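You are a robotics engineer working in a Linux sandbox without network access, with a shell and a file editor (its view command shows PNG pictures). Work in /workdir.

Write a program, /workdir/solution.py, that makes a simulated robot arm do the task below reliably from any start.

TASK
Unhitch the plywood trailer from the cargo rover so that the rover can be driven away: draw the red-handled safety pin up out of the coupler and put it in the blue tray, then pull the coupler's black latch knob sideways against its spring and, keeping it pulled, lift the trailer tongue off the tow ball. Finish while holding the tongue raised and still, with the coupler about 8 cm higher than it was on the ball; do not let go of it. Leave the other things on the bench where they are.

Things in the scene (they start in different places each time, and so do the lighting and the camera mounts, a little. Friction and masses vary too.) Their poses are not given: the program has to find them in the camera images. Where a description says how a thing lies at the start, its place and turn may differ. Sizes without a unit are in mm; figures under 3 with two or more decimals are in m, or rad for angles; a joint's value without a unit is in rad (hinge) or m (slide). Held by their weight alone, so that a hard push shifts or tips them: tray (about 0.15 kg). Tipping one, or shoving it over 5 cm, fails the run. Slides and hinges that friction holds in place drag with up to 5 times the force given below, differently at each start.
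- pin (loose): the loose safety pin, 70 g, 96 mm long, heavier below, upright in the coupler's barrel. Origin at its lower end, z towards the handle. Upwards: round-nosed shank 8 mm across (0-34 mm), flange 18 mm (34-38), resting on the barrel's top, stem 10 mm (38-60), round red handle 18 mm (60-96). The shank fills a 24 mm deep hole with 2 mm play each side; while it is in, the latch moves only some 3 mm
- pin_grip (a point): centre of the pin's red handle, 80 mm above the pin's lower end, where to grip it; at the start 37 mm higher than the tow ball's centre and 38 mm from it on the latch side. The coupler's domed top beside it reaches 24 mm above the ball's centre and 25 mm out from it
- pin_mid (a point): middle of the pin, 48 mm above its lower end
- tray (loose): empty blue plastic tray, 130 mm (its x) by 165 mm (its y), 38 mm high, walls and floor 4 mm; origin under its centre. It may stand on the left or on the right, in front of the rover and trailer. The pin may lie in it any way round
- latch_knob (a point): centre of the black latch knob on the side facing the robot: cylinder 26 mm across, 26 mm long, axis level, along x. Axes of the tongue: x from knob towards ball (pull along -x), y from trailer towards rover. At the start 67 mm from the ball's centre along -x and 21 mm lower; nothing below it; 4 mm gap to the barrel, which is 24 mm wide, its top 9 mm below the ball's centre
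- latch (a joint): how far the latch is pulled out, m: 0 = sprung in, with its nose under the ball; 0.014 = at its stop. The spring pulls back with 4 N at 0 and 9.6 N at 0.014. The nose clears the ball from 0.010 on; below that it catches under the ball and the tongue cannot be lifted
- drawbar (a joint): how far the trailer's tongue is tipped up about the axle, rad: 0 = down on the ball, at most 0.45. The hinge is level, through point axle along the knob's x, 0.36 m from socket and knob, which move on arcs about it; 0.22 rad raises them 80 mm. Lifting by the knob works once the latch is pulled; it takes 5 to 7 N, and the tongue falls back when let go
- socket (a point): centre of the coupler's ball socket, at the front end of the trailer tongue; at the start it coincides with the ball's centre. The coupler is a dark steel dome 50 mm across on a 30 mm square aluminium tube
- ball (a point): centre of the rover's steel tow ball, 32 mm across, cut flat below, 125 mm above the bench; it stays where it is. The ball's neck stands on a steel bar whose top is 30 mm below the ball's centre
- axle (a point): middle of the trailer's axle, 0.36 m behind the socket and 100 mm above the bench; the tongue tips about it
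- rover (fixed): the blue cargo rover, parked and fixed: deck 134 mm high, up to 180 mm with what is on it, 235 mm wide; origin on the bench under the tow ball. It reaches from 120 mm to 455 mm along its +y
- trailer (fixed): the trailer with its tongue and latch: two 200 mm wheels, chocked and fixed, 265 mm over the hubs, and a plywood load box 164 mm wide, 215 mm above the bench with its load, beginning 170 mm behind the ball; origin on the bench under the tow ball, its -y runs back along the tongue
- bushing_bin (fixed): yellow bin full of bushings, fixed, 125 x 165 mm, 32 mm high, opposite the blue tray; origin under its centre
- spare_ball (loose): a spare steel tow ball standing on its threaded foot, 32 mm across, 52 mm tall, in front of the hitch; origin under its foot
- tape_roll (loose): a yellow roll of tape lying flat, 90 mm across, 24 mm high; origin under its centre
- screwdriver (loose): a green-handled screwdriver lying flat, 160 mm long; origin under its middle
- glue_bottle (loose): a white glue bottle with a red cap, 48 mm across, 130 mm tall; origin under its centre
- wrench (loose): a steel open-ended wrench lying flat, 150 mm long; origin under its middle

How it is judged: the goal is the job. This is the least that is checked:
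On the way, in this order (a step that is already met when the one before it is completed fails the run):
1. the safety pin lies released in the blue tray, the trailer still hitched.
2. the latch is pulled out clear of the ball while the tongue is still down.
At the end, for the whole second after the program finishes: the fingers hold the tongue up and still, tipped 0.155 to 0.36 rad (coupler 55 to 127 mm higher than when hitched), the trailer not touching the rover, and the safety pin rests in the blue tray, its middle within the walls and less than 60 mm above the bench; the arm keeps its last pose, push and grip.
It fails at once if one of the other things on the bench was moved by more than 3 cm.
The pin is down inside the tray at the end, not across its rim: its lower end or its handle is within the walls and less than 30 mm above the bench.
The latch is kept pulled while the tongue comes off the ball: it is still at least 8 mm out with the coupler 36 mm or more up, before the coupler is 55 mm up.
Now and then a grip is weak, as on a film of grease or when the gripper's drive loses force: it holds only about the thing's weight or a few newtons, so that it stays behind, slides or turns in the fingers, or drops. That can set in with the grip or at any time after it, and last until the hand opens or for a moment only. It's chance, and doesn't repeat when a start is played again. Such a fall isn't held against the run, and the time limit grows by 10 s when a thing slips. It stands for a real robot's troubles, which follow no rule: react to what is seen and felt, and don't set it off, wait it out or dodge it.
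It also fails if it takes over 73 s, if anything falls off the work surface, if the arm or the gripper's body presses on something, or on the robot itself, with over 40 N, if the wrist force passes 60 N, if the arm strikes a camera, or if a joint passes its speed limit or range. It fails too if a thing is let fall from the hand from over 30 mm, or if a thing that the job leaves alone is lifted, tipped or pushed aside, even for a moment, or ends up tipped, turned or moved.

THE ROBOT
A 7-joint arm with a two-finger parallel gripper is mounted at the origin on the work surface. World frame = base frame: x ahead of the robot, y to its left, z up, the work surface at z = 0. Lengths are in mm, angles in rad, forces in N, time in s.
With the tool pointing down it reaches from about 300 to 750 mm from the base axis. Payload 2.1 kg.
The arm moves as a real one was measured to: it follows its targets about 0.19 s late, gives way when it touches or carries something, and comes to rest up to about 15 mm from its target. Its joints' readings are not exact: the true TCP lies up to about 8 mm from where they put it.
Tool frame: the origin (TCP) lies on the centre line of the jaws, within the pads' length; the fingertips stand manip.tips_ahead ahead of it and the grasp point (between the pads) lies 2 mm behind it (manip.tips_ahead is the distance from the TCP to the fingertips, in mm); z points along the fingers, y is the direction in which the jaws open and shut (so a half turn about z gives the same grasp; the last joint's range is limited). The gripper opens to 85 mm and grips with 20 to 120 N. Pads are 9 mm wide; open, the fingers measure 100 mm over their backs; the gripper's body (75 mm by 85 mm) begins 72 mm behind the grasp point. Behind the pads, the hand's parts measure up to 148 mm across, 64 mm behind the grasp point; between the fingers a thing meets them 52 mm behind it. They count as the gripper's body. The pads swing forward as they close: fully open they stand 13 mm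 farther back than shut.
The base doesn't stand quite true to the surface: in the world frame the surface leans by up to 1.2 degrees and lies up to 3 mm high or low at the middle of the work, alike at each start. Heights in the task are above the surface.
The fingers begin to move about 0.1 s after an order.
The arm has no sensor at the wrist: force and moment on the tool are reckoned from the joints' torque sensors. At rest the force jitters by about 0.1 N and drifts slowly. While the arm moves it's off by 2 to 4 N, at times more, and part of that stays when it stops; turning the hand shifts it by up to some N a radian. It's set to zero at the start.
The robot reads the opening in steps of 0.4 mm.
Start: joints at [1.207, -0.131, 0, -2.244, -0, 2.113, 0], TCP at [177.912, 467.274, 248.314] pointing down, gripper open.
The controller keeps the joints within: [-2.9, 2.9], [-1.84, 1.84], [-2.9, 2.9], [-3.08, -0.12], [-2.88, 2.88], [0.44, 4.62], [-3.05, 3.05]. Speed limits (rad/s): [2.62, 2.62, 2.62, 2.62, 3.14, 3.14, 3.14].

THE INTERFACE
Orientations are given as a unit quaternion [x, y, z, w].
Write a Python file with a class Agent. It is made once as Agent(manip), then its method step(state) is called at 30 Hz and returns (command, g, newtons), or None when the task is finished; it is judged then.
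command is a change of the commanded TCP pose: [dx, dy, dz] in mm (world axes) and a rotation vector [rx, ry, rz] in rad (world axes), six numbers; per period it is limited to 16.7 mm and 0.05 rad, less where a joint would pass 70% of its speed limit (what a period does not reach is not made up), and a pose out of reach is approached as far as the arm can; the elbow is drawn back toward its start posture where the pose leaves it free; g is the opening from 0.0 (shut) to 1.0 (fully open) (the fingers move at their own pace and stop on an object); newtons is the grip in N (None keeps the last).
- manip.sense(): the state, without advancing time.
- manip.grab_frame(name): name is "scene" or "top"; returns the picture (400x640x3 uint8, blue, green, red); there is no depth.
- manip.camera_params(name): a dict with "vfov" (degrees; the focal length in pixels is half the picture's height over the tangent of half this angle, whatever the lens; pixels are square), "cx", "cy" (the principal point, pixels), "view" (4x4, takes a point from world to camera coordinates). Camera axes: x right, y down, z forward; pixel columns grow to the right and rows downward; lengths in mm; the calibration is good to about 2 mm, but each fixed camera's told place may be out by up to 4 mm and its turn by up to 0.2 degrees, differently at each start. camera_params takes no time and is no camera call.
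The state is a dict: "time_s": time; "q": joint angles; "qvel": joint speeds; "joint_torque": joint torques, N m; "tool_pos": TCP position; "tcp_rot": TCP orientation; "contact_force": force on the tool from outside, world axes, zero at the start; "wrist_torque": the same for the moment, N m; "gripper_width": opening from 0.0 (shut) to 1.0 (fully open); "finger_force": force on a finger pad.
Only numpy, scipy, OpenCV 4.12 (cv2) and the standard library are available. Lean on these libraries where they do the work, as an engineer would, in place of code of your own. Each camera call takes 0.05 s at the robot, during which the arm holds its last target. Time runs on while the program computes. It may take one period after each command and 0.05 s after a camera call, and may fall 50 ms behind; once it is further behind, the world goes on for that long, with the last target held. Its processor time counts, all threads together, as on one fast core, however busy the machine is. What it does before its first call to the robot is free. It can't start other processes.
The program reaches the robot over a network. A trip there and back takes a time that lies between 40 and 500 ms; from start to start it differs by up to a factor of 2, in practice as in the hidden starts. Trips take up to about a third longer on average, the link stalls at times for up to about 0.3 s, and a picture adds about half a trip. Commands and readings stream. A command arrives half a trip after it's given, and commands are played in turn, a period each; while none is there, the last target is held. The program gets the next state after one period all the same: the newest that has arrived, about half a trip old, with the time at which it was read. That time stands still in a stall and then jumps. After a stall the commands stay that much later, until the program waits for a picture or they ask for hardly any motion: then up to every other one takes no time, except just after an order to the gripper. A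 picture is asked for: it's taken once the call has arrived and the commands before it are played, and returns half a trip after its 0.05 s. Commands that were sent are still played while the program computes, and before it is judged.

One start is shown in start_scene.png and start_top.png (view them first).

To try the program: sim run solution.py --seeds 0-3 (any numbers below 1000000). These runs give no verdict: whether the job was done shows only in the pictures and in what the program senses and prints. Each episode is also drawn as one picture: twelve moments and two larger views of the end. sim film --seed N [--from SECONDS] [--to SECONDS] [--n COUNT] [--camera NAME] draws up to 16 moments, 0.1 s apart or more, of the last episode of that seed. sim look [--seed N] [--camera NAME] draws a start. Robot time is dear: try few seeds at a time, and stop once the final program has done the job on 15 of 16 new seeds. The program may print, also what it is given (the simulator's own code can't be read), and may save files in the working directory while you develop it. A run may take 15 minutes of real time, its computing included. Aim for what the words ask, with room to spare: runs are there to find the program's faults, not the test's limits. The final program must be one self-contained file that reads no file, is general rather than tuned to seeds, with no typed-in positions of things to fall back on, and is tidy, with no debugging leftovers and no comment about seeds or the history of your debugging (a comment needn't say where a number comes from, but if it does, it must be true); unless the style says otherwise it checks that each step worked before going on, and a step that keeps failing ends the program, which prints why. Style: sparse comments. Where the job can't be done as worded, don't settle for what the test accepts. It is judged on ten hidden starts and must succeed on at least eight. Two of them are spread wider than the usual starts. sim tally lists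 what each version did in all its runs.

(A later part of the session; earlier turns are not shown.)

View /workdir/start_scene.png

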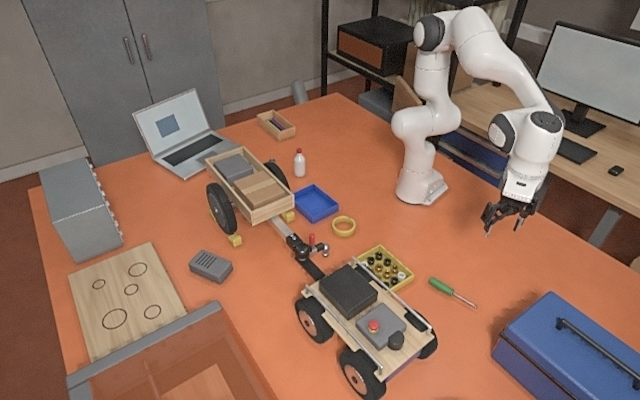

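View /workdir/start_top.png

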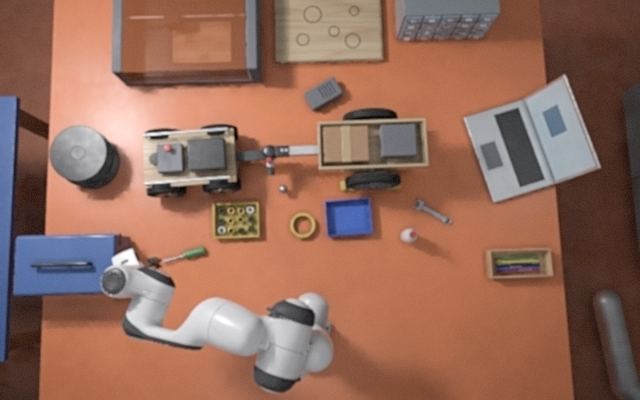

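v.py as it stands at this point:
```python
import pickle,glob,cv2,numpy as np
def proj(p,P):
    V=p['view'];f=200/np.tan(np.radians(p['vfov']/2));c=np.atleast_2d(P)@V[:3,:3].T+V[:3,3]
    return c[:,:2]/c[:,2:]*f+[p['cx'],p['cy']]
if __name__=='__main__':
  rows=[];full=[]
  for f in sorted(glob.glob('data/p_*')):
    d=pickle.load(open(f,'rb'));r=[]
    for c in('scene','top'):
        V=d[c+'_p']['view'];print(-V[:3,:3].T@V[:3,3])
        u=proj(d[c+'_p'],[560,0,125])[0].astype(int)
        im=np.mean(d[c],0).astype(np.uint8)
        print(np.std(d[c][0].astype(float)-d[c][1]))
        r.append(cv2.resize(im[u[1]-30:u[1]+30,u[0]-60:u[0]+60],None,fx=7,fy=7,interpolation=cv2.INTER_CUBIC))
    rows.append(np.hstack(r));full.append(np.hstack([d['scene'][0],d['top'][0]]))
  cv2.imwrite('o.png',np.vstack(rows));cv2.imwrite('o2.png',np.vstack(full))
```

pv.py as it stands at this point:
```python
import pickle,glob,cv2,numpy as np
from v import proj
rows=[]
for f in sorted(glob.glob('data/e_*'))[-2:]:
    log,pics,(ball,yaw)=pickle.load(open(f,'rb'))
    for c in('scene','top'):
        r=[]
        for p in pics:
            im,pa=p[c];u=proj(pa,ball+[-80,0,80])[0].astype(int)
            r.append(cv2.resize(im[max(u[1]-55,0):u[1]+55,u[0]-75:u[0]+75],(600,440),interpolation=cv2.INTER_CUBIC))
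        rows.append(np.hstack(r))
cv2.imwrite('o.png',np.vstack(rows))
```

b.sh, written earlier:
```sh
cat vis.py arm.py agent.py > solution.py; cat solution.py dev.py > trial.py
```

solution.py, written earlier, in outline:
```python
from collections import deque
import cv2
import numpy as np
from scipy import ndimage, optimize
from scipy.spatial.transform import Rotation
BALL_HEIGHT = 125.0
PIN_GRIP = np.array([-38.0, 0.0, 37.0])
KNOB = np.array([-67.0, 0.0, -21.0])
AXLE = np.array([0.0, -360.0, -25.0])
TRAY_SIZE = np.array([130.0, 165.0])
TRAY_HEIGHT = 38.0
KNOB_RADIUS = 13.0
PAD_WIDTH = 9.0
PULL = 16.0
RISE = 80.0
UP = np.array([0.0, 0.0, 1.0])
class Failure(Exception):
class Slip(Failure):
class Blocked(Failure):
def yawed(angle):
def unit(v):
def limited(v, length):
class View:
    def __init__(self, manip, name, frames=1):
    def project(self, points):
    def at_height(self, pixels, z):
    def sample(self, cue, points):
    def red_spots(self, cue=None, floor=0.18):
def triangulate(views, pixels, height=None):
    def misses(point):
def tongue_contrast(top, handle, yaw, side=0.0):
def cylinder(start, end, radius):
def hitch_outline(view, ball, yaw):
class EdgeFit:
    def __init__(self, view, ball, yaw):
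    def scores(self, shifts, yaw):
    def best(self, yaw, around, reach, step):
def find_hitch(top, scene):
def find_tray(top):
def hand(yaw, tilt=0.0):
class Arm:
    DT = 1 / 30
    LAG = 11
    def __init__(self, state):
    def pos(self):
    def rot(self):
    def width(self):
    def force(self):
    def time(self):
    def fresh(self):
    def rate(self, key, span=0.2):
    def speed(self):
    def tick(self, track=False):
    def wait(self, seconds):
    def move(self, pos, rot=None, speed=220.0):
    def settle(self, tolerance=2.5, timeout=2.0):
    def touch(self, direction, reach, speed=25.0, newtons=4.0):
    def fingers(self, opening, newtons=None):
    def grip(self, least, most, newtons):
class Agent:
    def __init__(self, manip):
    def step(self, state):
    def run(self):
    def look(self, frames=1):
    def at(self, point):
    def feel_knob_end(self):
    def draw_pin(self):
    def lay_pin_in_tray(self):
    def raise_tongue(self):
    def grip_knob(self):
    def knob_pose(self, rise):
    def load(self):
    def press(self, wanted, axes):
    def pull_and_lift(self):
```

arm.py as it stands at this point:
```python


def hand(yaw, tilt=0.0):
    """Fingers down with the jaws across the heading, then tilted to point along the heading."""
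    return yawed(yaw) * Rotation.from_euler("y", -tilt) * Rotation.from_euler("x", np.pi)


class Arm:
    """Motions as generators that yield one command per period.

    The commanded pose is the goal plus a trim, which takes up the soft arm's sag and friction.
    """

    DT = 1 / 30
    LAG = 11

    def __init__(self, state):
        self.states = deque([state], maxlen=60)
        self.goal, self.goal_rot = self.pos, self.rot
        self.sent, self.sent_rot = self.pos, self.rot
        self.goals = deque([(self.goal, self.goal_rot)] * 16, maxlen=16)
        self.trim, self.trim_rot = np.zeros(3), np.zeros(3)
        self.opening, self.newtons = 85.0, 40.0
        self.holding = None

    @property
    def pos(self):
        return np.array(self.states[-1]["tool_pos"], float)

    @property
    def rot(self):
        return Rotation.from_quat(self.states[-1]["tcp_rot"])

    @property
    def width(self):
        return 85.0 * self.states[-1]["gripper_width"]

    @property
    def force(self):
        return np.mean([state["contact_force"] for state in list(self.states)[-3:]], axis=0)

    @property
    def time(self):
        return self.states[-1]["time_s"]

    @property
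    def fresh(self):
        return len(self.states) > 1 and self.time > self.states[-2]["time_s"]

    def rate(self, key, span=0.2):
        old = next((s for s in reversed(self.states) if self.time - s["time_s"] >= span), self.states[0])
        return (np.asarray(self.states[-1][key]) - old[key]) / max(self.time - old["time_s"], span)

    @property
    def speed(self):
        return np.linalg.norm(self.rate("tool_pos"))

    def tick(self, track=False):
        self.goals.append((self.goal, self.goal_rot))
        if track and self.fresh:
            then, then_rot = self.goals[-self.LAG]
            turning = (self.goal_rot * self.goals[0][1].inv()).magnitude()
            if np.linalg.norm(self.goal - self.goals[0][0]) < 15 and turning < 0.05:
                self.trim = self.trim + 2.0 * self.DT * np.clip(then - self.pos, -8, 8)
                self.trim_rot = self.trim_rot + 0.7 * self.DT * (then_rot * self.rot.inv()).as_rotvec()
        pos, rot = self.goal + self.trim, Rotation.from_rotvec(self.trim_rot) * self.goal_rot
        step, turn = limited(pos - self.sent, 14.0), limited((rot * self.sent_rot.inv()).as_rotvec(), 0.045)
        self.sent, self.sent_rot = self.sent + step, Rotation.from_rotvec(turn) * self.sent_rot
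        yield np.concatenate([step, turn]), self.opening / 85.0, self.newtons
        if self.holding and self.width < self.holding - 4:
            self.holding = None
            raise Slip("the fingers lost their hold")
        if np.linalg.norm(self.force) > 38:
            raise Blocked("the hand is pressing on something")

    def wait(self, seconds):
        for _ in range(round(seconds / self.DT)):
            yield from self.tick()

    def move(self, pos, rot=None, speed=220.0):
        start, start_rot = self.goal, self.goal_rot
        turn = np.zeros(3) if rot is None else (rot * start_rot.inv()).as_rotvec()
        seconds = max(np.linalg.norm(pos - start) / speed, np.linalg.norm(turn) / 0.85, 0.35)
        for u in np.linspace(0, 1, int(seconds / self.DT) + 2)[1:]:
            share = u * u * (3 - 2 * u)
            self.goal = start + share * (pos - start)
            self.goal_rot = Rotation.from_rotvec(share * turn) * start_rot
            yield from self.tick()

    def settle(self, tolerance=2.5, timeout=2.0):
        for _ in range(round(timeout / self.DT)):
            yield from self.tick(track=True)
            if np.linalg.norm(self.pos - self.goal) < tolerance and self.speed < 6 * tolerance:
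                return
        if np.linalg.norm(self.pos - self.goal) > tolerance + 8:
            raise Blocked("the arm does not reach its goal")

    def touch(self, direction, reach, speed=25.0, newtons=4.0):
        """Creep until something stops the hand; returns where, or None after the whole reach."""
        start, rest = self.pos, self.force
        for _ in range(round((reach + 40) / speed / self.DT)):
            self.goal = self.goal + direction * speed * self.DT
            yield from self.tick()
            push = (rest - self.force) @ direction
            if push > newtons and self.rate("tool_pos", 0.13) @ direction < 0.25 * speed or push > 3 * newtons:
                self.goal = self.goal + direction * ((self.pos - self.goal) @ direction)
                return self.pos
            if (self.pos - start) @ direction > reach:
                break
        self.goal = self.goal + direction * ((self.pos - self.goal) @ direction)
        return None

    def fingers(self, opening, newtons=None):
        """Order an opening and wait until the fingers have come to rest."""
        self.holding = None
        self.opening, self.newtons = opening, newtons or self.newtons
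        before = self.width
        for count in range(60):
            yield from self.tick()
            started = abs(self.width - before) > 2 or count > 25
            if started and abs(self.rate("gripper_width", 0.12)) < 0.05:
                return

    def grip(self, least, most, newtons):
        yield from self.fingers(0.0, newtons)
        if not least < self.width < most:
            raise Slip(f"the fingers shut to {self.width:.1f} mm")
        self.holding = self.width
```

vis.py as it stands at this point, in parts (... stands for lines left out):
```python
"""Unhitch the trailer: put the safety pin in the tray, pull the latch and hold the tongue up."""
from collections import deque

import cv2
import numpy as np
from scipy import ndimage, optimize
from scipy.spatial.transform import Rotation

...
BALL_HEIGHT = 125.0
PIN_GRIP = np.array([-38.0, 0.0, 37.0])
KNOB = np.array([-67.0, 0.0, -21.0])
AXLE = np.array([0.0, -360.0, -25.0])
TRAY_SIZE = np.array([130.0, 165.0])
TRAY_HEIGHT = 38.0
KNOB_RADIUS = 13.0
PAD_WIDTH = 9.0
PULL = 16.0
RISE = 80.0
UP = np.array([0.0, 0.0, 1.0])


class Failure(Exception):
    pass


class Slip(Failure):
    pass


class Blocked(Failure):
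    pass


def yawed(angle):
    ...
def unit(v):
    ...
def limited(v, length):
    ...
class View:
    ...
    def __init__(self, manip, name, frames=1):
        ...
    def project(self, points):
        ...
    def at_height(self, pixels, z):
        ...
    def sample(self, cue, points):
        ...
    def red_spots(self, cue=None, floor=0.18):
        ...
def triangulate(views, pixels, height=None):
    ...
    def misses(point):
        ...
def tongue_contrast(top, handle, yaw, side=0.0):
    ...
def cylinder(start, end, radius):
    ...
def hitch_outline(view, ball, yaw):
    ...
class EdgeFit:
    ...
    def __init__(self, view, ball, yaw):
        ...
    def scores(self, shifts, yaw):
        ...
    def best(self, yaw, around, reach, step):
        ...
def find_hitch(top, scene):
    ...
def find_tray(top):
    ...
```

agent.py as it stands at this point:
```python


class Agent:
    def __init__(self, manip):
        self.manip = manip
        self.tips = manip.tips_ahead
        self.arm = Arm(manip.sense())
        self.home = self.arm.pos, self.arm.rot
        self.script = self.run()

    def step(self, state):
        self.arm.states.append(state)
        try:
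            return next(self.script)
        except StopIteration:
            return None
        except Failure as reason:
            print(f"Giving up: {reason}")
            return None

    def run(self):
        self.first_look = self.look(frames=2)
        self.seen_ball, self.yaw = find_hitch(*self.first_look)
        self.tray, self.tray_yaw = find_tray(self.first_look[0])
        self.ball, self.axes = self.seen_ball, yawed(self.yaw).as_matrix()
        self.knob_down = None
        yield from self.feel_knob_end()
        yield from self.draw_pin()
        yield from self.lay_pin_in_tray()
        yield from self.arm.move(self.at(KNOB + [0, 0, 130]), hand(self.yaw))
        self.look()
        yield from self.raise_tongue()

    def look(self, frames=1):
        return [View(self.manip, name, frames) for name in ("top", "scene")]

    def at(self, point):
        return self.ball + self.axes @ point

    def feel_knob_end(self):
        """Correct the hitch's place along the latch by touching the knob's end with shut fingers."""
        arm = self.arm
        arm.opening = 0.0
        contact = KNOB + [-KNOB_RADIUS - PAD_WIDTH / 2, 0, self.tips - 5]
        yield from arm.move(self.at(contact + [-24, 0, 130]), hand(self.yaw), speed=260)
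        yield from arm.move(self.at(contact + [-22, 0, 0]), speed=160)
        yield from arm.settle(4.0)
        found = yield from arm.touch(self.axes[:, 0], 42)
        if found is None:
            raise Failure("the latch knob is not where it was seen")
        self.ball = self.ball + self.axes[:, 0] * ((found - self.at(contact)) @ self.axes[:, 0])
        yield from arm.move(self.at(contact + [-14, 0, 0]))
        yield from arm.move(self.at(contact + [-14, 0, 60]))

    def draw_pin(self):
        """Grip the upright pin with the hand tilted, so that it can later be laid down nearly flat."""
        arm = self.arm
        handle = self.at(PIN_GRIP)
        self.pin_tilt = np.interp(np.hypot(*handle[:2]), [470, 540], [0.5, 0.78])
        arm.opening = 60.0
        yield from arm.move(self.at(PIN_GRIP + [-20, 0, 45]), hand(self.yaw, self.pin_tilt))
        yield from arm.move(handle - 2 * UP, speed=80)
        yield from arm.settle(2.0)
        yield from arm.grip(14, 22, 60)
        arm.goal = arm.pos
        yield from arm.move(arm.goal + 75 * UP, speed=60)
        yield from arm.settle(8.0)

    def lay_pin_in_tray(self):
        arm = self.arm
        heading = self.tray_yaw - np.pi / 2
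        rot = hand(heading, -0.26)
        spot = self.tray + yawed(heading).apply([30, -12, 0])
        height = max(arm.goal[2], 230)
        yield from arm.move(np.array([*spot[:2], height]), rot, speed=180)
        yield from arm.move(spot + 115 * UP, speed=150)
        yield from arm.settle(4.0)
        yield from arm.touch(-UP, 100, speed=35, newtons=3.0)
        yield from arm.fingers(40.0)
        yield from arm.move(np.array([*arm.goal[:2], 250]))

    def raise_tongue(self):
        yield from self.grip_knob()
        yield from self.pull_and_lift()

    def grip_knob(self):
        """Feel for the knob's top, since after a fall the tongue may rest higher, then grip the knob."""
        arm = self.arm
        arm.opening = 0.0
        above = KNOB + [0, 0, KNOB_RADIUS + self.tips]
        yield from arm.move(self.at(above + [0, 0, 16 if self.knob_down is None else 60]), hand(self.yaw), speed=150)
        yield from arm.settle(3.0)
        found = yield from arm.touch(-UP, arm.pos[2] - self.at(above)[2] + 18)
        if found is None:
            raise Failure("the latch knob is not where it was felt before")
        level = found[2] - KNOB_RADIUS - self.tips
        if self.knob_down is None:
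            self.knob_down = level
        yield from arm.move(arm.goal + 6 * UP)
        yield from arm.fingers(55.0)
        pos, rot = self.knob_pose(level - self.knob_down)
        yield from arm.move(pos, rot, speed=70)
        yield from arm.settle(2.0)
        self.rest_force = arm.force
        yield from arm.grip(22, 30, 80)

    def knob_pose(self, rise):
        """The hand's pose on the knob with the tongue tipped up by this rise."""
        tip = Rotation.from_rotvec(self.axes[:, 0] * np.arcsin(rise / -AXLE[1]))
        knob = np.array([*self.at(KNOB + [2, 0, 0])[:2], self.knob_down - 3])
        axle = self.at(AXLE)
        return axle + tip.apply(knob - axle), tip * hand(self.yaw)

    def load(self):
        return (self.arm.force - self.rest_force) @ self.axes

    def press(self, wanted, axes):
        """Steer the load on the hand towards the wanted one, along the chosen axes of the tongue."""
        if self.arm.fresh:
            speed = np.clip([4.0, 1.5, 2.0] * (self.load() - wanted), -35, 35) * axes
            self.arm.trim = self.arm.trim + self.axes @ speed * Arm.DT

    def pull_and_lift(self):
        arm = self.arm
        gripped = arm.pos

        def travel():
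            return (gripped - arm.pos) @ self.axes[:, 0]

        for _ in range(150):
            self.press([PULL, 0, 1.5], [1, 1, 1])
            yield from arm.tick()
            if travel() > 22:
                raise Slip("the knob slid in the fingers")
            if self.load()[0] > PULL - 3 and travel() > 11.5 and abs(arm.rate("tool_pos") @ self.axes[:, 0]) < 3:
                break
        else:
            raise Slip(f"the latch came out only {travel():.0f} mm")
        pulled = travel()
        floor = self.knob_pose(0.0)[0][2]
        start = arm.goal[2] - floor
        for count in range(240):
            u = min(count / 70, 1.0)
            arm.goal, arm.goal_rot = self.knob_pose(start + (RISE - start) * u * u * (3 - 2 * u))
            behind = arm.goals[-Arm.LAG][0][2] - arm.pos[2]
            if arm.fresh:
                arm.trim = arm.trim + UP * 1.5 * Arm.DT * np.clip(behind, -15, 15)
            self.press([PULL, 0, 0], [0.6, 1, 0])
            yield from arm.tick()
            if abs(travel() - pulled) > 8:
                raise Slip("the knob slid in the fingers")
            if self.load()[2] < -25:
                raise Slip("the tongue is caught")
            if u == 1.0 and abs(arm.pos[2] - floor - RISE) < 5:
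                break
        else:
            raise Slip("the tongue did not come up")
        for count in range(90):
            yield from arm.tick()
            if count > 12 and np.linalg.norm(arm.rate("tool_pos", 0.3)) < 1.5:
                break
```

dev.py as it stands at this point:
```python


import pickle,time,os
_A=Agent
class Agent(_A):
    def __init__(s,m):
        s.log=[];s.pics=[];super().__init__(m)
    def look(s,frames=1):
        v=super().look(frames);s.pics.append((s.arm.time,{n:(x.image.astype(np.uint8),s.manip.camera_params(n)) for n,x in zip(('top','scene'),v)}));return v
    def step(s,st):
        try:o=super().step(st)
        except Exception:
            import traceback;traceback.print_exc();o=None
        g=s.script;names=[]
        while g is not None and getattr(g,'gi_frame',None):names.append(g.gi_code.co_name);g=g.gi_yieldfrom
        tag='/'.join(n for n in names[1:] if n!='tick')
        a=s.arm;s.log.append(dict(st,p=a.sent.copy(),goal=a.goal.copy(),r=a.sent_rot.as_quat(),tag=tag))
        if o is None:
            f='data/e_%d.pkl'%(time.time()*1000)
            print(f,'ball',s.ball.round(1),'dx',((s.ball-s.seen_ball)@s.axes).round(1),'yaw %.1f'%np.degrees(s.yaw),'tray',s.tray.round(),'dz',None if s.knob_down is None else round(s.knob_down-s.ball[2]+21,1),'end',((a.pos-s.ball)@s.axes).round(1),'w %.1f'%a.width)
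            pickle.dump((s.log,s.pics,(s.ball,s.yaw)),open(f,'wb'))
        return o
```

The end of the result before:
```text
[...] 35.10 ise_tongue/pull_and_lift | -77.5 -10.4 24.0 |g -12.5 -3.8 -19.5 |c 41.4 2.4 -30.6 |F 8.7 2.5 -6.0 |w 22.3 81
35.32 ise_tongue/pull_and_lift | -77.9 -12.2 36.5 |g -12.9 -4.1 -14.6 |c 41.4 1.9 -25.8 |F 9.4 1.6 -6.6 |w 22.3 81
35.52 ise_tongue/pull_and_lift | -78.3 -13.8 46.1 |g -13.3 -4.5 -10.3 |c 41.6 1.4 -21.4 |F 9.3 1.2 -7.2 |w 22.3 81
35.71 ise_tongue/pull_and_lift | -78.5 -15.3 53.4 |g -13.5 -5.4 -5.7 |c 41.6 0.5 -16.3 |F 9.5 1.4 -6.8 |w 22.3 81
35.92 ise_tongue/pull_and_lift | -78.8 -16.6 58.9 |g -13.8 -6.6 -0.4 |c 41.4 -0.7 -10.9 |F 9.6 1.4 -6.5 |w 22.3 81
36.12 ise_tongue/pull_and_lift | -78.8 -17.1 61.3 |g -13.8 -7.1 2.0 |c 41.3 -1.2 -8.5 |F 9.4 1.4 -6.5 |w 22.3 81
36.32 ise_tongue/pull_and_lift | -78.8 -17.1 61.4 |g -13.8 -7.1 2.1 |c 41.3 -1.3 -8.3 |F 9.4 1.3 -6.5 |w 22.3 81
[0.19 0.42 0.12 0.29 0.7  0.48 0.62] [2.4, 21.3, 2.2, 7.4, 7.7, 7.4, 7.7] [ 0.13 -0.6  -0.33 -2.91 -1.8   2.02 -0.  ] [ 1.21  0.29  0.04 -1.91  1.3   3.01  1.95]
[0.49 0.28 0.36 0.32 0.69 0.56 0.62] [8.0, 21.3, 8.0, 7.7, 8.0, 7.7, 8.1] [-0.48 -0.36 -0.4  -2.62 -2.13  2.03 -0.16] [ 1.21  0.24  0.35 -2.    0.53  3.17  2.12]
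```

```bash
cd /workdir; cat > kin.py <<'E'
import numpy as np
from scipy.spatial.transform import Rotation as R
from solution import hand
A=[0,0,0,82.5,-82.5,0,88];D=[333,0,316,0,384,0,0];AL=np.array([0,-1,1,1,-1,1,1])*np.pi/2
def fk(q,L):
    T=np.eye(4);o=[];z=[]
    for a,d,al,t in zip(A,D,AL,q):
        c,s,ca,sa=np.cos(t),np.sin(t),np.cos(al),np.sin(al)
        T=T@np.array([[c,-s,0,a],[s*ca,c*ca,-sa,-sa*d],[s*sa,c*sa,ca,ca*d],[0,0,0,1]]);o.append(T[:3,3]);z.append(T[:3,2])
    p=T[:3,3]+L*T[:3,2]
    return p,T[:3,:3],np.array([np.r_[np.cross(zz,p-oo)/1000,zz] for oo,zz in zip(o,z)]).T
q0=np.array([1.207,-0.131,0,-2.244,0,2.113,0]);L=fk(q0,0)[0][2]-248.314
def go(q,p,r):
    p0,r0,_=fk(q,L);r0=R.from_matrix(r0);w=(r*r0.inv()).as_rotvec();Q=[]
    for u in list(np.linspace(0,1,60))+[1]*10:
        c,m,J=fk(q,L);e=np.r_[(p0+u*(p-p0)-c)/1000,(R.from_rotvec(u*w)*r0*R.from_matrix(m).inv()).as_rotvec()]
        Ji=np.linalg.pinv(J);q=q+Ji@e+(np.eye(7)-Ji@J)@(q0-q)*0.02*np.array([0,0,1,0,0,0,0]);Q.append(q)
    return q
if __name__=='__main__':
  np.set_printoptions(precision=2,suppress=True);print(L)
  for r in(480,530,580,640,700):
    for t in(0,.3,.45,.55):
        print(r,t,go(go(q0,np.array([r,0,162]),hand(0)),np.array([r,0,162]),hand(0,t)))
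  for x,y in[(350,170),(350,330),(480,200),(420,-90),(350,-300),(440,-300),(340,-150)]:
    q=go(q0,np.array([560,0,230]),hand(0,.45));h=hand(-np.sign(y)*1.83,-.55)
    q=go(q,np.array([x,y,230]),h);print(x,y,q,go(q,np.array([x,y,45]),h))
E
python3 kin.py
cat > pv.py <<'E'
import pickle,glob,cv2,sys,numpy as np
from v import proj
rows=[]
for f in sys.argv[1:]:
    log,pics,(ball,yaw)=pickle.load(open(glob.glob('data/e_*%s*'%f)[0],'rb'))
    for t,p in pics[1:]:
        r=[]
        for c in('scene','top'):
            im,pa=p[c];u=proj(pa,[480,20,50])[0].astype(int)
            r.append(cv2.resize(im[max(u[1]-70,0):u[1]+70,u[0]-130:u[0]+130],(780,420),interpolation=cv2.INTER_CUBIC))
        rows.append(np.hstack(r))
cv2.imwrite('o.png',np.vstack(rows))
E
python3 pv.py 81544 81031
```

View /workdir/o.png

```text
281.2688326787826
480 0 [ 0.6  -0.08 -0.6  -2.42 -0.07  2.35  0.05]
480 0.3 [ 0.49 -0.24 -0.53 -2.69 -0.3   2.77  0.21]
480 0.45 [ 0.35 -0.25 -0.45 -2.8  -0.47  3.01  0.34]
480 0.55 [ 0.09 -0.22 -0.25 -2.85 -0.67  3.2   0.51]
530 0 [ 0.59  0.08 -0.6  -2.25  0.06  2.31 -0.04]
530 0.3 [ 0.58 -0.09 -0.6  -2.54 -0.12  2.77  0.09]
530 0.45 [ 0.52 -0.11 -0.56 -2.66 -0.27  3.01  0.2 ]
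530 0.55 [ 0.34 -0.09 -0.44 -2.71 -0.5   3.19  0.39]
580 0 [ 0.54  0.24 -0.56 -2.06  0.16  2.26 -0.11]
580 0.3 [ 0.6   0.07 -0.59 -2.38  0.09  2.73 -0.07]
580 0.45 [ 0.6   0.04 -0.59 -2.51  0.09  2.99 -0.07]
580 0.55 [ 0.58  0.04 -0.54 -2.57  0.23  3.16 -0.18]
640 0 [ 0.45  0.41 -0.5  -1.81  0.23  2.17 -0.15]
640 0.3 [ 0.52  0.25 -0.52 -2.16  0.25  2.66 -0.17]
640 0.45 [ 0.52  0.21 -0.49 -2.29  0.32  2.91 -0.24]
640 0.55 [ 0.44  0.2  -0.38 -2.36  0.46  3.08 -0.36]
700 0 [ 0.34  0.6  -0.43 -1.52  0.27  2.06 -0.15]
700 0.3 [ 0.43  0.41 -0.46 -1.92  0.31  2.57 -0.2 ]
700 0.45 [ 0.43  0.36 -0.42 -2.06  0.38  2.83 -0.27]
700 0.55 [ 0.38  0.34 -0.34 -2.14  0.48  3.   -0.36]
350 170 [ 0.45 -0.67 -0.24 -2.88  0.52  2.44  1.7 ] [ 0.87 -0.02 -0.52 -2.81  1.52  2.71  0.73]
350 330 [ 0.74 -0.4  -0.06 -2.72  0.71  2.69  1.93] [ 0.96  0.16 -0.19 -2.57  1.8   2.83  0.87]
480 200 [ 0.63 -0.2  -0.39 -2.48  0.66  2.45  1.58] [ 0.67  0.27 -0.38 -2.43  1.36  2.58  0.92]
420 -90 [ 0.59 -0.45 -0.51 -2.62 -0.91  2.08 -1.19] [ 0.57  0.11 -0.62 -2.66 -1.15  2.64 -0.8 ]
350 -300 [ 0.23 -0.63 -0.79 -2.7  -1.2   2.26 -1.56] [ 0.26  0.21 -0.96 -2.6  -1.77  2.99 -0.75]
440 -300 [ 0.4  -0.3  -0.86 -2.47 -1.03  2.39 -1.56] [ 0.34  0.4  -0.91 -2.47 -1.16  3.05 -1.16]
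340 -150 [ 0.41 -0.79 -0.52 -2.84 -1.03  2.02 -1.29] [ 0.43 -0.07 -0.73 -2.85 -1.52  2.63 -0.7 ]
```

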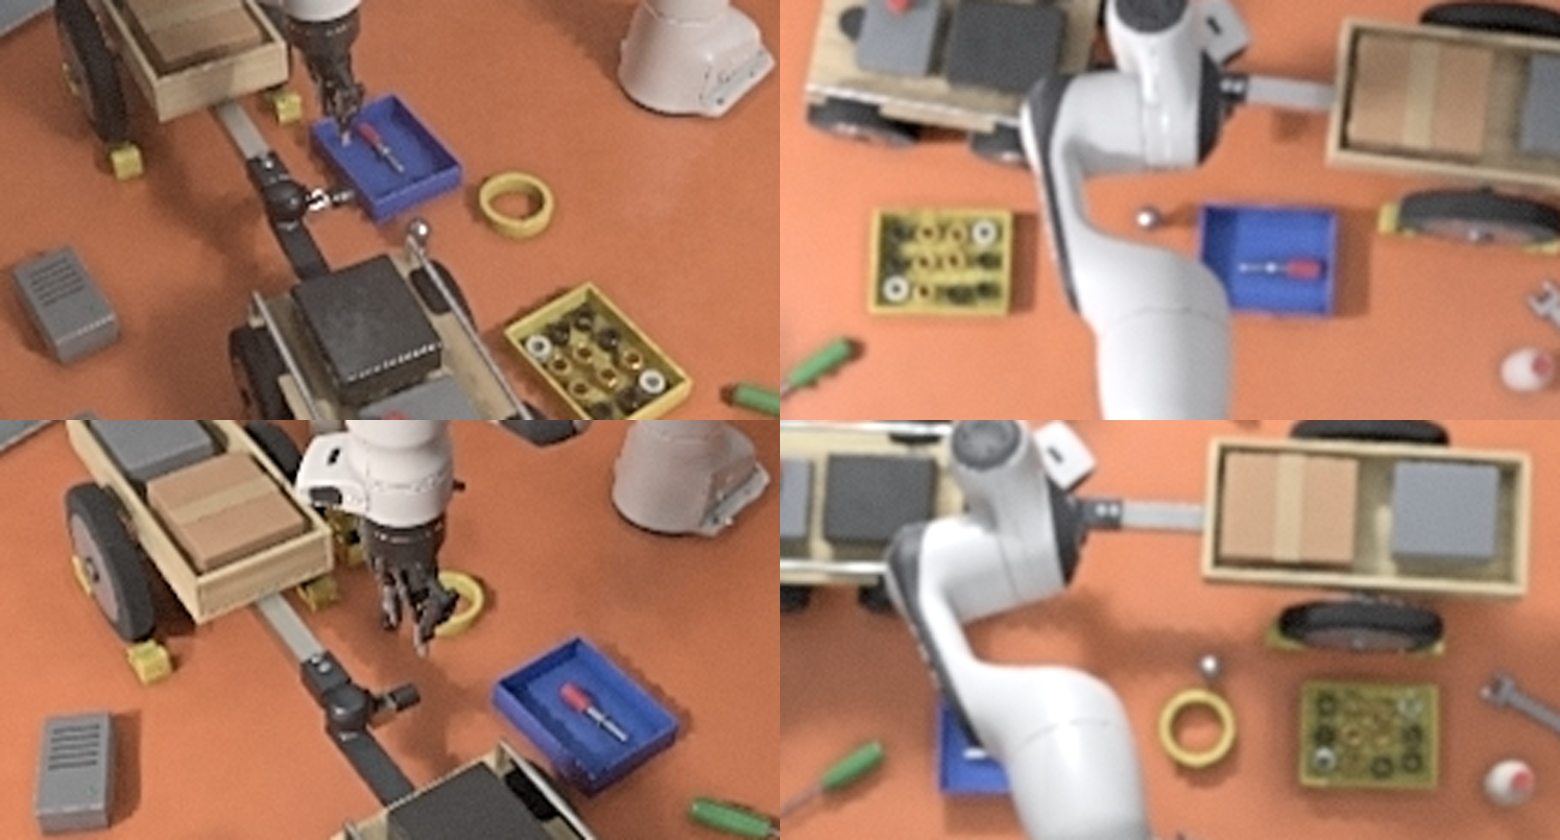

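```bash
cd /workdir; python3 - <<'E'
s=open('arm.py').read()
a=s.index('    def settle');
s=s[:a]+'''    def settle(self, tolerance=2.5, timeout=2.5):
        for _ in range(round(timeout / self.DT)):
            yield from self.tick(track=np.eye(3))
            turned = (self.rot * self.goal_rot.inv()).magnitude() < 0.06
            if turned and np.linalg.norm(self.pos - self.goal) < tolerance and self.speed < 5 * tolerance:
                return
        if np.linalg.norm(self.pos - self.goal) > tolerance + 8:
            raise Setback("the arm does not reach its goal")

    def touch(self, direction, reach, speed=25.0, rigid=True):
        """Creep until something resists; returns where, or None after the whole reach."""
        start, found = self.pos, None
        pushes = deque([-self.force @ direction] * 24, maxlen=24)
        across = np.eye(3) - np.outer(direction, direction)
        for _ in range(round((reach + 50) / speed / self.DT)):
            self.goal = self.goal + direction * speed * self.DT
            yield from self.tick(track=0.6 * across)
            push = -self.force @ direction - np.median(pushes)
            stopped = self.rate("tool_pos", 0.13) @ direction < 0.25 * speed
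            if push > 3.5 and (stopped or not rigid) or push > 10:
                found = self.pos
                break
            if (self.pos - start) @ direction > reach:
                break
            if push < 2:
                pushes.append(-self.force @ direction)
        self.goal = self.goal + direction * ((self.pos - self.goal) @ direction)
        return found

    def fingers(self, opening):
        """Order an opening and wait until the fingers have come to rest."""
        self.least_width, self.opening = None, opening
        before, ordered = self.width, self.time
        for _ in range(90):
            yield from self.tick()
            started = abs(self.width - before) > 2 or self.time > ordered + 1.2
            if abs(self.width - opening) < 2 or started and abs(self.rate("gripper_width")) < 0.04:
                return

    def grip(self, least, most, newtons):
        """Shut the fingers on a thing of the given width; from then on, losing it raises a Setback."""
        self.newtons = newtons
        yield from self.fingers(0.0)
        if not least < self.width < most:
            raise Setback(f"the fingers shut to {self.width:.0f} mm")
        self.least_width = least

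    def relax(self):
        """Stay where the hand is, without pushing."""
        self.goal, self.trim = self.pos, limited(self.trim, 5.0)
'''
s=s.replace("def tick(self, track=False):","def tick(self, track=None):").replace("if track and self.fresh","if track is not None and self.fresh")
s=s.replace("2.0 * self.DT * np.clip(then - self.pos, -8, 8)","2.0 * self.DT * track @ np.clip(then - self.pos, -8, 8)").replace("0.7 * self.DT","1.0 * self.DT")
s=s.replace('''        if self.holding and self.width < self.holding - 4:
            self.holding = None
            raise Slip("the fingers lost their hold")
        if np.linalg.norm(self.force) > 38:
            raise Blocked("the hand is pressing on something")
''','''        if self.least_width and self.width < self.least_width:
            self.least_width = None
            raise Setback("the fingers lost their hold")
        load = np.linalg.norm(self.force - self.free_force)
        if load > 30 and self.armed:
            self.armed = False
            raise Setback("the hand is pressing on something")
        self.armed = self.armed or load < 15
        if load < 8:
            self.free_force = self.free_force + 0.02 * (self.force - self.free_force)
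''').replace("        self.holding = None\n","        self.least_width = None\n        self.free_force, self.armed = np.zeros(3), True\n")
open('arm.py','w').write(s)

s=open('vis.py').read()
s=s.replace('''class Failure(Exception):
    pass


class Slip(Failure):
    pass


class Blocked(Failure):
    pass
''','''class Failure(Exception):
    """The job cannot go on."""


class Setback(Failure):
    """A step went wrong and may be tried again."""
''')
s=s.replace("UP = np","""HANDLE_STATION = 78.0
ATTEMPTS = 4
UP = np""")
s=s.replace('''class Failure(''','''# Boxes in the tongue frame (low corner, high corner): tongue, latch, tow bar, rover, load box, wheels.
OBSTACLES = np.array([
    [[-25, -170, -35], [25, 25, 25]], [[-80, -13, -35], [0, 13, -8]], [[-25, 0, -50], [25, 130, -25]],
    [[-130, 105, -125], [130, 455, 55]], [[-82, -560, -40], [82, -170, 90]], [[-133, -470, -125], [133, -250, 75]],
], float)
# Points on the half-open hand and the wrist, in the tool frame.
HAND_POINTS = np.array([
    [i * x, j * y, z] for i in (-1, 0, 1) for j in (-1, -0.5, 0.5, 1)
    for x, y, z in [(5, 30, 12), (8, 32, -15), (18, 55, -40), (20, 70, -66), (38, 43, -75), (38, 43, -105),
                    (38, 43, -140), (60, 60, -175), (60, 60, -230)]
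], float)


class Failure(''',1)
s+='''

def new_red_spots(view, before):
    """Handle-sized red patches that were not in the earlier picture."""
    gain = view.red - np.maximum(cv2.dilate(before.red, np.ones((3, 3))), 0)
    bright = view.image[..., 2] > 0.4 * np.median(view.image[..., 2])
    return [pixel for pixel, _ in view.red_spots(np.where(bright, gain, 0), floor=0.13)]


def change(view, before):
    """How much each pixel differs from the earlier picture, leaving out broad changes such as shadows."""
    ratio = np.log(cv2.GaussianBlur(view.image, (0, 0), 0.7) + 15) - np.log(cv2.GaussianBlur(before.image, (0, 0), 0.7) + 15)
    broad = cv2.medianBlur(np.clip(ratio * 80 + 128, 0, 255).astype(np.uint8), 15)
    return np.linalg.norm(ratio - (broad.astype(np.float32) - 128) / 80, axis=-1)


def find_fallen_pin(views, earlier):
    """The middle of the pin's handle, and the direction from there to its nose."""
    spots = [new_red_spots(view, before)[:6] for view, before in zip(views, earlier)]
    changes = [change(view, before) for view, before in zip(views, earlier)]
    handles = [(view.at_height(pixel, 10.0), 0.0) for view, found in zip(views, spots) for pixel in found]
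    for pair in itertools.product(*spots):
        point, miss = triangulate(views, pair)
        if miss < 14 and -10 < point[2] < 200:
            handles.append((triangulate(views, pair, 10.0)[0] if point[2] < 22 else point, 0.2))
    turn, pitch = (a.ravel() for a in np.meshgrid(np.radians(np.arange(0, 360, 4)), [0, -0.3, 0.3, -0.6]))
    noses = np.column_stack([np.cos(turn) * np.cos(pitch), np.sin(turn) * np.cos(pitch), np.sin(pitch)])
    best = (0.2, None, None)
    for handle, bonus in handles:
        if handle[0] < 150 or not 250 < np.hypot(*handle[:2]) < 780:
            continue
        scores = bonus - 0.15 * np.abs(pitch) - (handle[2] + HANDLE_STATION * noses[:, 2] < -8)
        for view, changed, found in zip(views, changes, spots):
            pixel = min(found, key=lambda px: np.linalg.norm(px - view.project(handle)), default=None)
            if pixel is not None and np.linalg.norm(pixel - view.project(handle)) < 5:
                line = view.at_height(pixel, handle[2]) + noses[:, None] * np.arange(10, 76, 5)[:, None]
                scores = scores + view.sample(changed, line).clip(0, 0.6).mean(axis=1)
        if scores.max() > best[0]:
            best = (scores.max(), handle, noses[scores.argmax()])
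    if best[1] is None:
        raise Failure("the pin is nowhere to be seen")
    return best[1:]


def clutter_map(view, points):
    """1 where the picture's colour is not the bench's, which is taken around the points."""
    colour = cv2.GaussianBlur(view.image, (0, 0), 0.7)
    colour /= colour.sum(axis=-1, keepdims=True) + 1
    bench = [np.median(view.sample(colour[..., i], points)) for i in range(3)]
    return (np.linalg.norm(colour - bench, axis=-1) > 0.06).astype(np.float32)
'''
s=s.replace("from collections","import itertools\nfrom collections")
open('vis.py','w').write(s)
E
cat > agent.py <<'E'


class Agent:
    def __init__(self, manip):
        self.manip = manip
        self.tips = manip.tips_ahead
        self.arm = Arm(manip.sense())
        self.home = self.arm.pos, self.arm.rot
        self.knob_down = None
        self.script = self.run()

    def step(self, state):
        self.arm.states.append(state)
        try:
            return next(self.script, None)
        except Failure as reason:
            print(f"Giving up: {reason}")
            return None

    def run(self):
        self.first_look = self.look(frames=2)
        self.seen_ball, self.yaw = find_hitch(*self.first_look)
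        self.tray, self.tray_yaw = find_tray(self.first_look[0])
        self.ball, self.axes = self.seen_ball, yawed(self.yaw).as_matrix()
        yield from self.feel_knob_end()
        yield from self.stow_pin()
        yield from self.unhitch()

    def look(self, frames=1):
        return [View(self.manip, name, frames) for name in ("top", "scene")]

    def at(self, point):
        return self.ball + self.axes @ point

    def correct(self, axis, felt, expected):
        """Shift the hitch along one of its axes, to where the arm has felt it."""
        direction = self.axes[:, axis]
        self.ball = self.ball + direction * ((felt - expected) @ direction)

    def rise(self, height=SAFE_HEIGHT):
        yield from self.arm.move(np.array([*self.arm.goal[:2], max(height, self.arm.goal[2])]))

    def feel_knob_end(self):
        """Find the hitch's place along the latch by touching the knob's end with shut fingers."""
        arm = self.arm
        arm.opening = 0.0
        contact = KNOB + [-KNOB_RADIUS - PAD_WIDTH / 2, 0, self.tips - 6]
        yield from arm.move(self.at(contact + [-26, 0, 130]), hand(self.yaw), speed=260)
        for aside in (0, -18, 18):
            yield from arm.move(self.at(contact + [-24, aside, 0]), speed=150)
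            yield from arm.settle(4.0)
            found = yield from arm.touch(self.axes[:, 0], 42)
            if found is not None:
                break
            yield from arm.move(arm.goal - 42 * self.axes[:, 0])
        else:
            raise Failure("the latch knob is not where it was seen")
        self.correct(0, found, self.at(contact))
        yield from arm.move(self.at(contact + [-18, 0, 0]))
        arm.opening = 60.0
        yield from arm.move(self.at(contact + [-18, 0, 75]))

    def stow_pin(self):
        arm, fallen = self.arm, None
        for _ in range(ATTEMPTS):
            try:
                if not arm.least_width:
                    yield from self.pick_up_pin(*fallen) if fallen else self.draw_pin()
                yield from self.lay_pin_in_tray()
            except Setback as trouble:
                print(f"Pin: {trouble}")
                arm.relax()
                if not arm.least_width:
                    yield from arm.fingers(40.0)
                yield from self.rise()
                if arm.least_width:
                    continue
            yield from arm.move(self.at(KNOB + [-10, 0, 130]), hand(self.yaw))
            views = self.look()
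            if self.pin_in_tray(views):
                return
            fallen = None
            if not self.pin_in_barrel(views):
                yield from arm.move(*self.home, speed=280)
                yield from arm.wait(0.5)
                views = self.look(frames=2)
                if self.pin_in_tray(views):
                    yield from arm.move(self.at(KNOB + [-10, 0, 130]), hand(self.yaw), speed=260)
                    return
                if not self.pin_in_barrel(views):
                    fallen = find_fallen_pin(views, self.first_look)
        raise Failure("the pin could not be put in the tray")

    def pin_in_tray(self, views):
        for view, before in zip(views, self.first_look):
            for pixel in new_red_spots(view, before):
                place = yawed(-self.tray_yaw).apply(view.at_height(pixel, 13.0) - self.tray)
                if np.all(np.abs(place[:2]) < TRAY_SIZE / 2 - 6):
                    return True
        return False

    def pin_in_barrel(self, views):
        """Whether the scene camera still sees the handle's red where it was at first."""
        ticks = (-4.0, 0.0, 4.0)
        around = self.seen_ball + self.axes @ PIN_GRIP + np.array(list(itertools.product(ticks, ticks, ticks))) * 2
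        now, first = (np.sort(view.sample(view.red, around))[-6:].mean() for view in (views[1], self.first_look[1]))
        return now > 0.7 * first

    def draw_pin(self):
        """Grip the upright pin with the hand tilted, which helps to lay it down later."""
        arm = self.arm
        arm.opening = 60.0
        yield from arm.move(self.at(PIN_GRIP + [-6, 0, 50]), hand(self.yaw, 0.38), speed=180)
        yield from arm.move(self.at(PIN_GRIP - 3 * UP), speed=80)
        yield from arm.settle(2.5)
        yield from arm.grip(4, 22, 60)
        self.correct(1, arm.pos, self.at(PIN_GRIP))
        self.nose, self.station = arm.rot.inv().apply(-UP), HANDLE_STATION
        arm.goal = arm.pos
        # The arm drifts outwards as it starts to rise, so the goal leans the other way.
        yield from arm.move(arm.goal + self.axes @ [-8, 0, 78], speed=55)
        yield from arm.wait(0.3)

    def pick_up_pin(self, handle, nose):
        arm = self.arm
        point, rot, self.station = self.choose_grasp(handle, nose)
        along = rot.apply(UP)
        pos = point + (self.ball - self.seen_ball) + along * (8 / -along[2] - self.tips)
        arm.opening = 44.0
        back = pos + 25 * UP - 100 * along
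        yield from arm.move(np.array([*back[:2], max(back[2], SAFE_HEIGHT)]), rot, speed=260)
        yield from arm.move(back, speed=180)
        yield from arm.move(pos + 25 * UP, speed=120)
        yield from arm.settle(3.0)
        yield from arm.touch(-UP, 38)
        yield from arm.move(arm.goal + 3 * UP)
        yield from arm.grip(4, 22, 60)
        jaws = rot.apply([0, 1, 0])
        self.nose = rot.inv().apply(unit(nose - jaws * (nose @ jaws)))
        yield from arm.move(arm.pos + 20 * UP, speed=60)
        yield from arm.move(back, speed=120)
        yield from self.rise(200.0)

    def choose_grasp(self, handle, nose):
        """The grip across a lying pin that keeps the hand clearest of the vehicles and of other things."""
        top = self.first_look[0]
        ground = np.array(list(itertools.product(range(-200, 201, 20), range(-200, 201, 20), [0])), float)
        clutter = clutter_map(top, ground + [*handle[:2], 0])
        azimuth = np.arctan2(handle[1], handle[0])
        options = []
        for station, skew, tilt in itertools.product((HANDLE_STATION - 2, 48.0), (0, -0.4, 0.4),
                                                     (0, -0.3, 0.3, -0.6, 0.6, -0.85, 0.85)):
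            heading = azimuth + (np.arctan2(nose[1], nose[0]) + skew - azimuth + np.pi / 2) % np.pi - np.pi / 2
            rot = hand(heading, tilt)
            point = handle + nose * (HANDLE_STATION - station)
            body = point + rot.apply(HAND_POINTS - 9 * UP)
            swept = np.vstack([body - rot.apply(UP) * back for back in (0, 35, 70, 105)])
            local = ((swept - self.seen_ball) @ self.axes)[:, None]
            outside = np.maximum(OBSTACLES[:, 0] - local, local - OBSTACLES[:, 1])
            room = outside.max(axis=-1).min()
            low = body[body[:, 2] < point[2] + 45] * [1, 1, 0] + 20 * UP
            cost = 15 * abs(tilt) + 15 * abs(skew) + 4 * (station < 60) + 30 * top.sample(clutter, low).mean()
            options.append((cost - 2 * min(room, 20), room, point, rot, station))
        _, room, *grasp = min(options, key=lambda option: option[0])
        if room < 0:
            raise Failure("the pin has fallen where the hand cannot reach it")
        return grasp

    def lay_pin_in_tray(self):
        """Lower the pin along the tray's length, as flat as the hand can hold it, until it touches."""
        arm = self.arm
        heading = self.tray_yaw - np.pi / 2
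        rot = min((hand(heading, tilt) for tilt in np.linspace(-0.5, 0.3, 9)),
                  key=lambda r: abs(r.apply(self.nose)[2] + 0.1))
        nose = rot.apply(self.nose)
        # Off centre towards the robot, because a wheel may stand right behind the tray.
        middle = self.tray + yawed(self.tray_yaw).apply([-18, 0, 0])
        down = middle + 48 * unit(nose * [1, 1, 0]) + 8 * UP - self.station * nose
        down[2] = max(down[2], 5 + self.tips)
        yield from arm.move(np.array([*down[:2], arm.goal[2]]), rot, speed=180)
        # High enough for a pin that has swung to hang straight down.
        yield from arm.move(np.array([*down[:2], 115.0]), speed=140)
        yield from arm.settle(5.0)
        yield from arm.touch(-UP, arm.pos[2] - down[2] + 14, speed=32, rigid=False)
        arm.goal = arm.goal + 3 * UP
        yield from arm.fingers(36.0)
        yield from self.rise()

    def unhitch(self):
        for _ in range(ATTEMPTS):
            try:
                yield from self.grip_knob()
                yield from self.pull_latch()
                yield from self.lift_tongue()
                return
            except Setback as trouble:
                print(f"Tongue: {trouble}")
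                yield from self.set_tongue_down()
        raise Failure("the tongue could not be lifted off the ball")

    def grip_knob(self):
        """Feel for the knob's top, since after a fall the tongue may rest higher, then grip the knob."""
        arm = self.arm
        arm.opening = 0.0
        above = KNOB + [0, 0, KNOB_RADIUS + self.tips]
        clearance = 22 if self.knob_down is None else 58
        yield from arm.move(self.at(above + [0, 0, clearance]), hand(self.yaw), speed=120)
        yield from arm.settle(4.5)
        found = yield from arm.touch(-UP, clearance + 20)
        if found is None:
            raise Setback("the latch knob is not under the fingers")
        level = found[2] - KNOB_RADIUS - self.tips
        if self.knob_down is None:
            self.knob_down = level
        self.start_rise = max(level - self.knob_down, 0.0)
        yield from arm.move(arm.goal + 8 * UP)
        yield from arm.fingers(55.0)
        yield from arm.move(*self.knob_pose(self.start_rise), speed=70)
        yield from arm.settle(2.5)
        self.rest_force = arm.force
        yield from arm.grip(18, 30, 80)
        self.correct(1, arm.pos, arm.goal)
        arm.goal = self.knob_pose(self.start_rise)[0]
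        self.gripped = arm.pos

    def knob_pose(self, rise):
        """The hand's pose on the knob with the tongue tipped up by this rise."""
        tip = Rotation.from_rotvec(self.axes[:, 0] * np.arcsin(rise / -AXLE[1]))
        knob = np.array([*self.at(KNOB)[:2], self.knob_down - 3])
        axle = self.at(AXLE)
        return axle + tip.apply(knob - axle), tip * hand(self.yaw)

    def load(self):
        return (self.arm.force - self.rest_force) @ self.axes

    def travel(self):
        return (self.gripped - self.arm.pos) @ self.axes[:, 0]

    def press(self, wanted, gains):
        """Steer the load on the hand towards the wanted one; gains in mm/s per N along the tongue's axes."""
        if self.arm.fresh:
            speed = np.clip(np.multiply(gains, self.load() - wanted), -35, 35)
            self.arm.trim = self.arm.trim + self.axes @ speed * Arm.DT

    def pull_latch(self):
        """Pull the latch to its stop, bearing down lightly so that the tongue stays on the ball."""
        for _ in range(150):
            self.press([PULL, 0, 1.5], [4.0, 1.5, 2.0])
            yield from self.arm.tick()
            if self.travel() > 22:
                raise Setback("the knob slid in the fingers")
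            at_rest = abs(self.arm.rate("tool_pos") @ self.axes[:, 0]) < 3
            if at_rest and self.load()[0] > PULL - 3 and self.travel() > 12:
                return
        raise Setback(f"the latch came out only {self.travel():.0f} mm")

    def swing(self, start, end, seconds):
        """Follow the knob's arc, keeping the latch pulled; yields commands until the caller stops."""
        arm = self.arm
        for count in range(round((seconds + 4) / Arm.DT)):
            u = min(count * Arm.DT / seconds, 1.0)
            arm.goal, arm.goal_rot = self.knob_pose(start + (end - start) * u * u * (3 - 2 * u))
            if arm.fresh:
                behind = arm.goals[-Arm.LAG][0][2] - arm.pos[2]
                arm.trim = arm.trim + UP * 1.5 * Arm.DT * np.clip(behind, -15, 15)
            self.press([PULL, 0, 0], [2.4, 1.5, 0.0])
            yield from arm.tick()

    def height(self):
        return self.arm.pos[2] - self.knob_pose(0.0)[0][2]

    def lift_tongue(self):
        arm, pulled = self.arm, self.travel()

        def check():
            if abs(self.travel() - pulled) > 8:
                raise Setback("the knob slid in the fingers")
            if self.load()[2] < -22:
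                raise Setback("the tongue is caught")

        for command in self.swing(self.start_rise, RISE, 2.3):
            yield command
            check()
            if self.height() > RISE - 4:
                break
        else:
            raise Setback("the tongue did not come up")
        for command in itertools.islice(arm.wait(3.0), 90):
            yield command
            check()
            if np.linalg.norm(arm.rate("tool_pos", 0.4)) < 1.5:
                break

    def set_tongue_down(self):
        """Lower the tongue if the knob is still held, let go and draw back."""
        arm = self.arm
        try:
            if arm.least_width and self.height() > 8:
                for command in self.swing(self.height(), 0.0, 1.5):
                    yield command
                    if self.height() < 5 or self.load()[2] > 6:
                        break
            if arm.least_width:
                arm.relax()
                yield from arm.wait(0.6)
        except Setback as trouble:
            print(f"Tongue: {trouble}")
        arm.relax()
        yield from arm.fingers(45.0)
        yield from self.rise(self.at(KNOB)[2] + 90)
E
sed -i 's/^ATTEMPTS = 4/SAFE_HEIGHT = 240.0\nATTEMPTS = 4/' vis.py
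cat >> dev.py <<'E'
E
python3 - <<'E'
s=open('/workdir/dev.py').read()
s=s.replace("            pickle.dump(","""            v=np.array([abs(l['qvel'])/[2.62,2.62,2.62,2.62,3.14,3.14,3.14] for l in s.log]);q=np.array([l['q'] for l in s.log])
            print('qv',v.max(0).round(2),'at',s.log[v.max(1).argmax()]['tag'],'q5',q[:,4].min().round(2),q[:,4].max().round(2),'q4',q[:,3].min().round(2))
            pickle.dump(""")
s=s.replace("import pickle,time,os","import pickle,time,os\nnp.set_printoptions(suppress=True)\n_p=print\ndef print(*a): _p('[%.1f]'%CUR[0].arm.time,*a)\nCUR=[]").replace("s.log=[];","CUR.append(s);s.log=[];")
open('/workdir/dev.py','w').write(s)
E
sh b.sh; sim run trial.py --seeds 2-5
```

```text
seed 2: ran (35.38 s, 0.28 s of it while the program computed)
  peaks (forces smoothed over 0.04 s; joint_speed as a share of its limit): {'wrist_N': 19.81, 'joint_speed': 0.44}
  printed:
    [33.7] data/e_1799227469611.pkl ball [565.6 -96.6 125.4] dx [-3.5 -7.   0. ] yaw -1.3 tray [ 392. -196.    0.] dz 3.3 end [-84.4 -10.5  67.1] w 22.3
    [33.7] qv [0.25 0.24 0.13 0.18 0.12 0.44 0.22] at stow_pin/draw_pin/move q5 -0.19 0.52 q4 -2.6
seed 3: ran (34.1 s, 0.14 s of it while the program computed)
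  peaks (forces smoothed over 0.04 s; joint_speed as a share of its limit): {'wrist_N': 17.62, 'joint_speed': 0.4}
  printed:
    [32.7] data/e_1799227469687.pkl ball [ 586.8 -102.7  124.4] dx [-3.1  0.8  0. ] yaw -27.4 tray [427. 317.   0.] dz 5.0 end [-83.9  -9.8  61.2] w 22.3
    [32.7] qv [0.25 0.3  0.11 0.15 0.28 0.4  0.32] at stow_pin/draw_pin/move q5 -0.38 1.17 q4 -2.54
seed 4: ran (34.51 s, 0.28 s of it while the program computed)
  peaks (forces smoothed over 0.04 s; joint_speed as a share of its limit): {'wrist_N': 17.94, 'joint_speed': 0.43}
  printed:
    [33.1] data/e_1799227470118.pkl ball [698.7  93.6 124.4] dx [2.9 0.5 0. ] yaw -6.9 tray [384. 198.   0.] dz 6.6 end [-83.8  -9.   62.5] w 22.3
    [33.1] qv [0.19 0.37 0.12 0.3  0.36 0.43 0.37] at stow_pin/draw_pin/move q5 -0.21 1.28 q4 -2.79
seed 5: ran (35.71 s, 0.23 s of it while the program computed)
  peaks (forces smoothed over 0.04 s; joint_speed as a share of its limit): {'wrist_N': 17.5, 'joint_speed': 0.43}
  printed:
    [34.2] data/e_1799227474032.pkl ball [623.7 178.4 125. ] dx [-1.3 -1.2  0. ] yaw 2.6 tray [ 425. -307.    0.] dz 3.4 end [-83.2  -9.7  61.1] w 22.3
    [34.2] qv [0.19 0.19 0.12 0.18 0.21 0.43 0.17] at stow_pin/draw_pin/move q5 -0.26 0.4 q4 -2.34
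seed 2 drawn, picture: /workdir/pics/film_12_2.png
seed 3 drawn, picture: /workdir/pics/film_12_3.png
seed 4 drawn, picture: /workdir/pics/film_12_4.png
seed 5 drawn, picture: /workdir/pics/film_12_5.png
4 run
```

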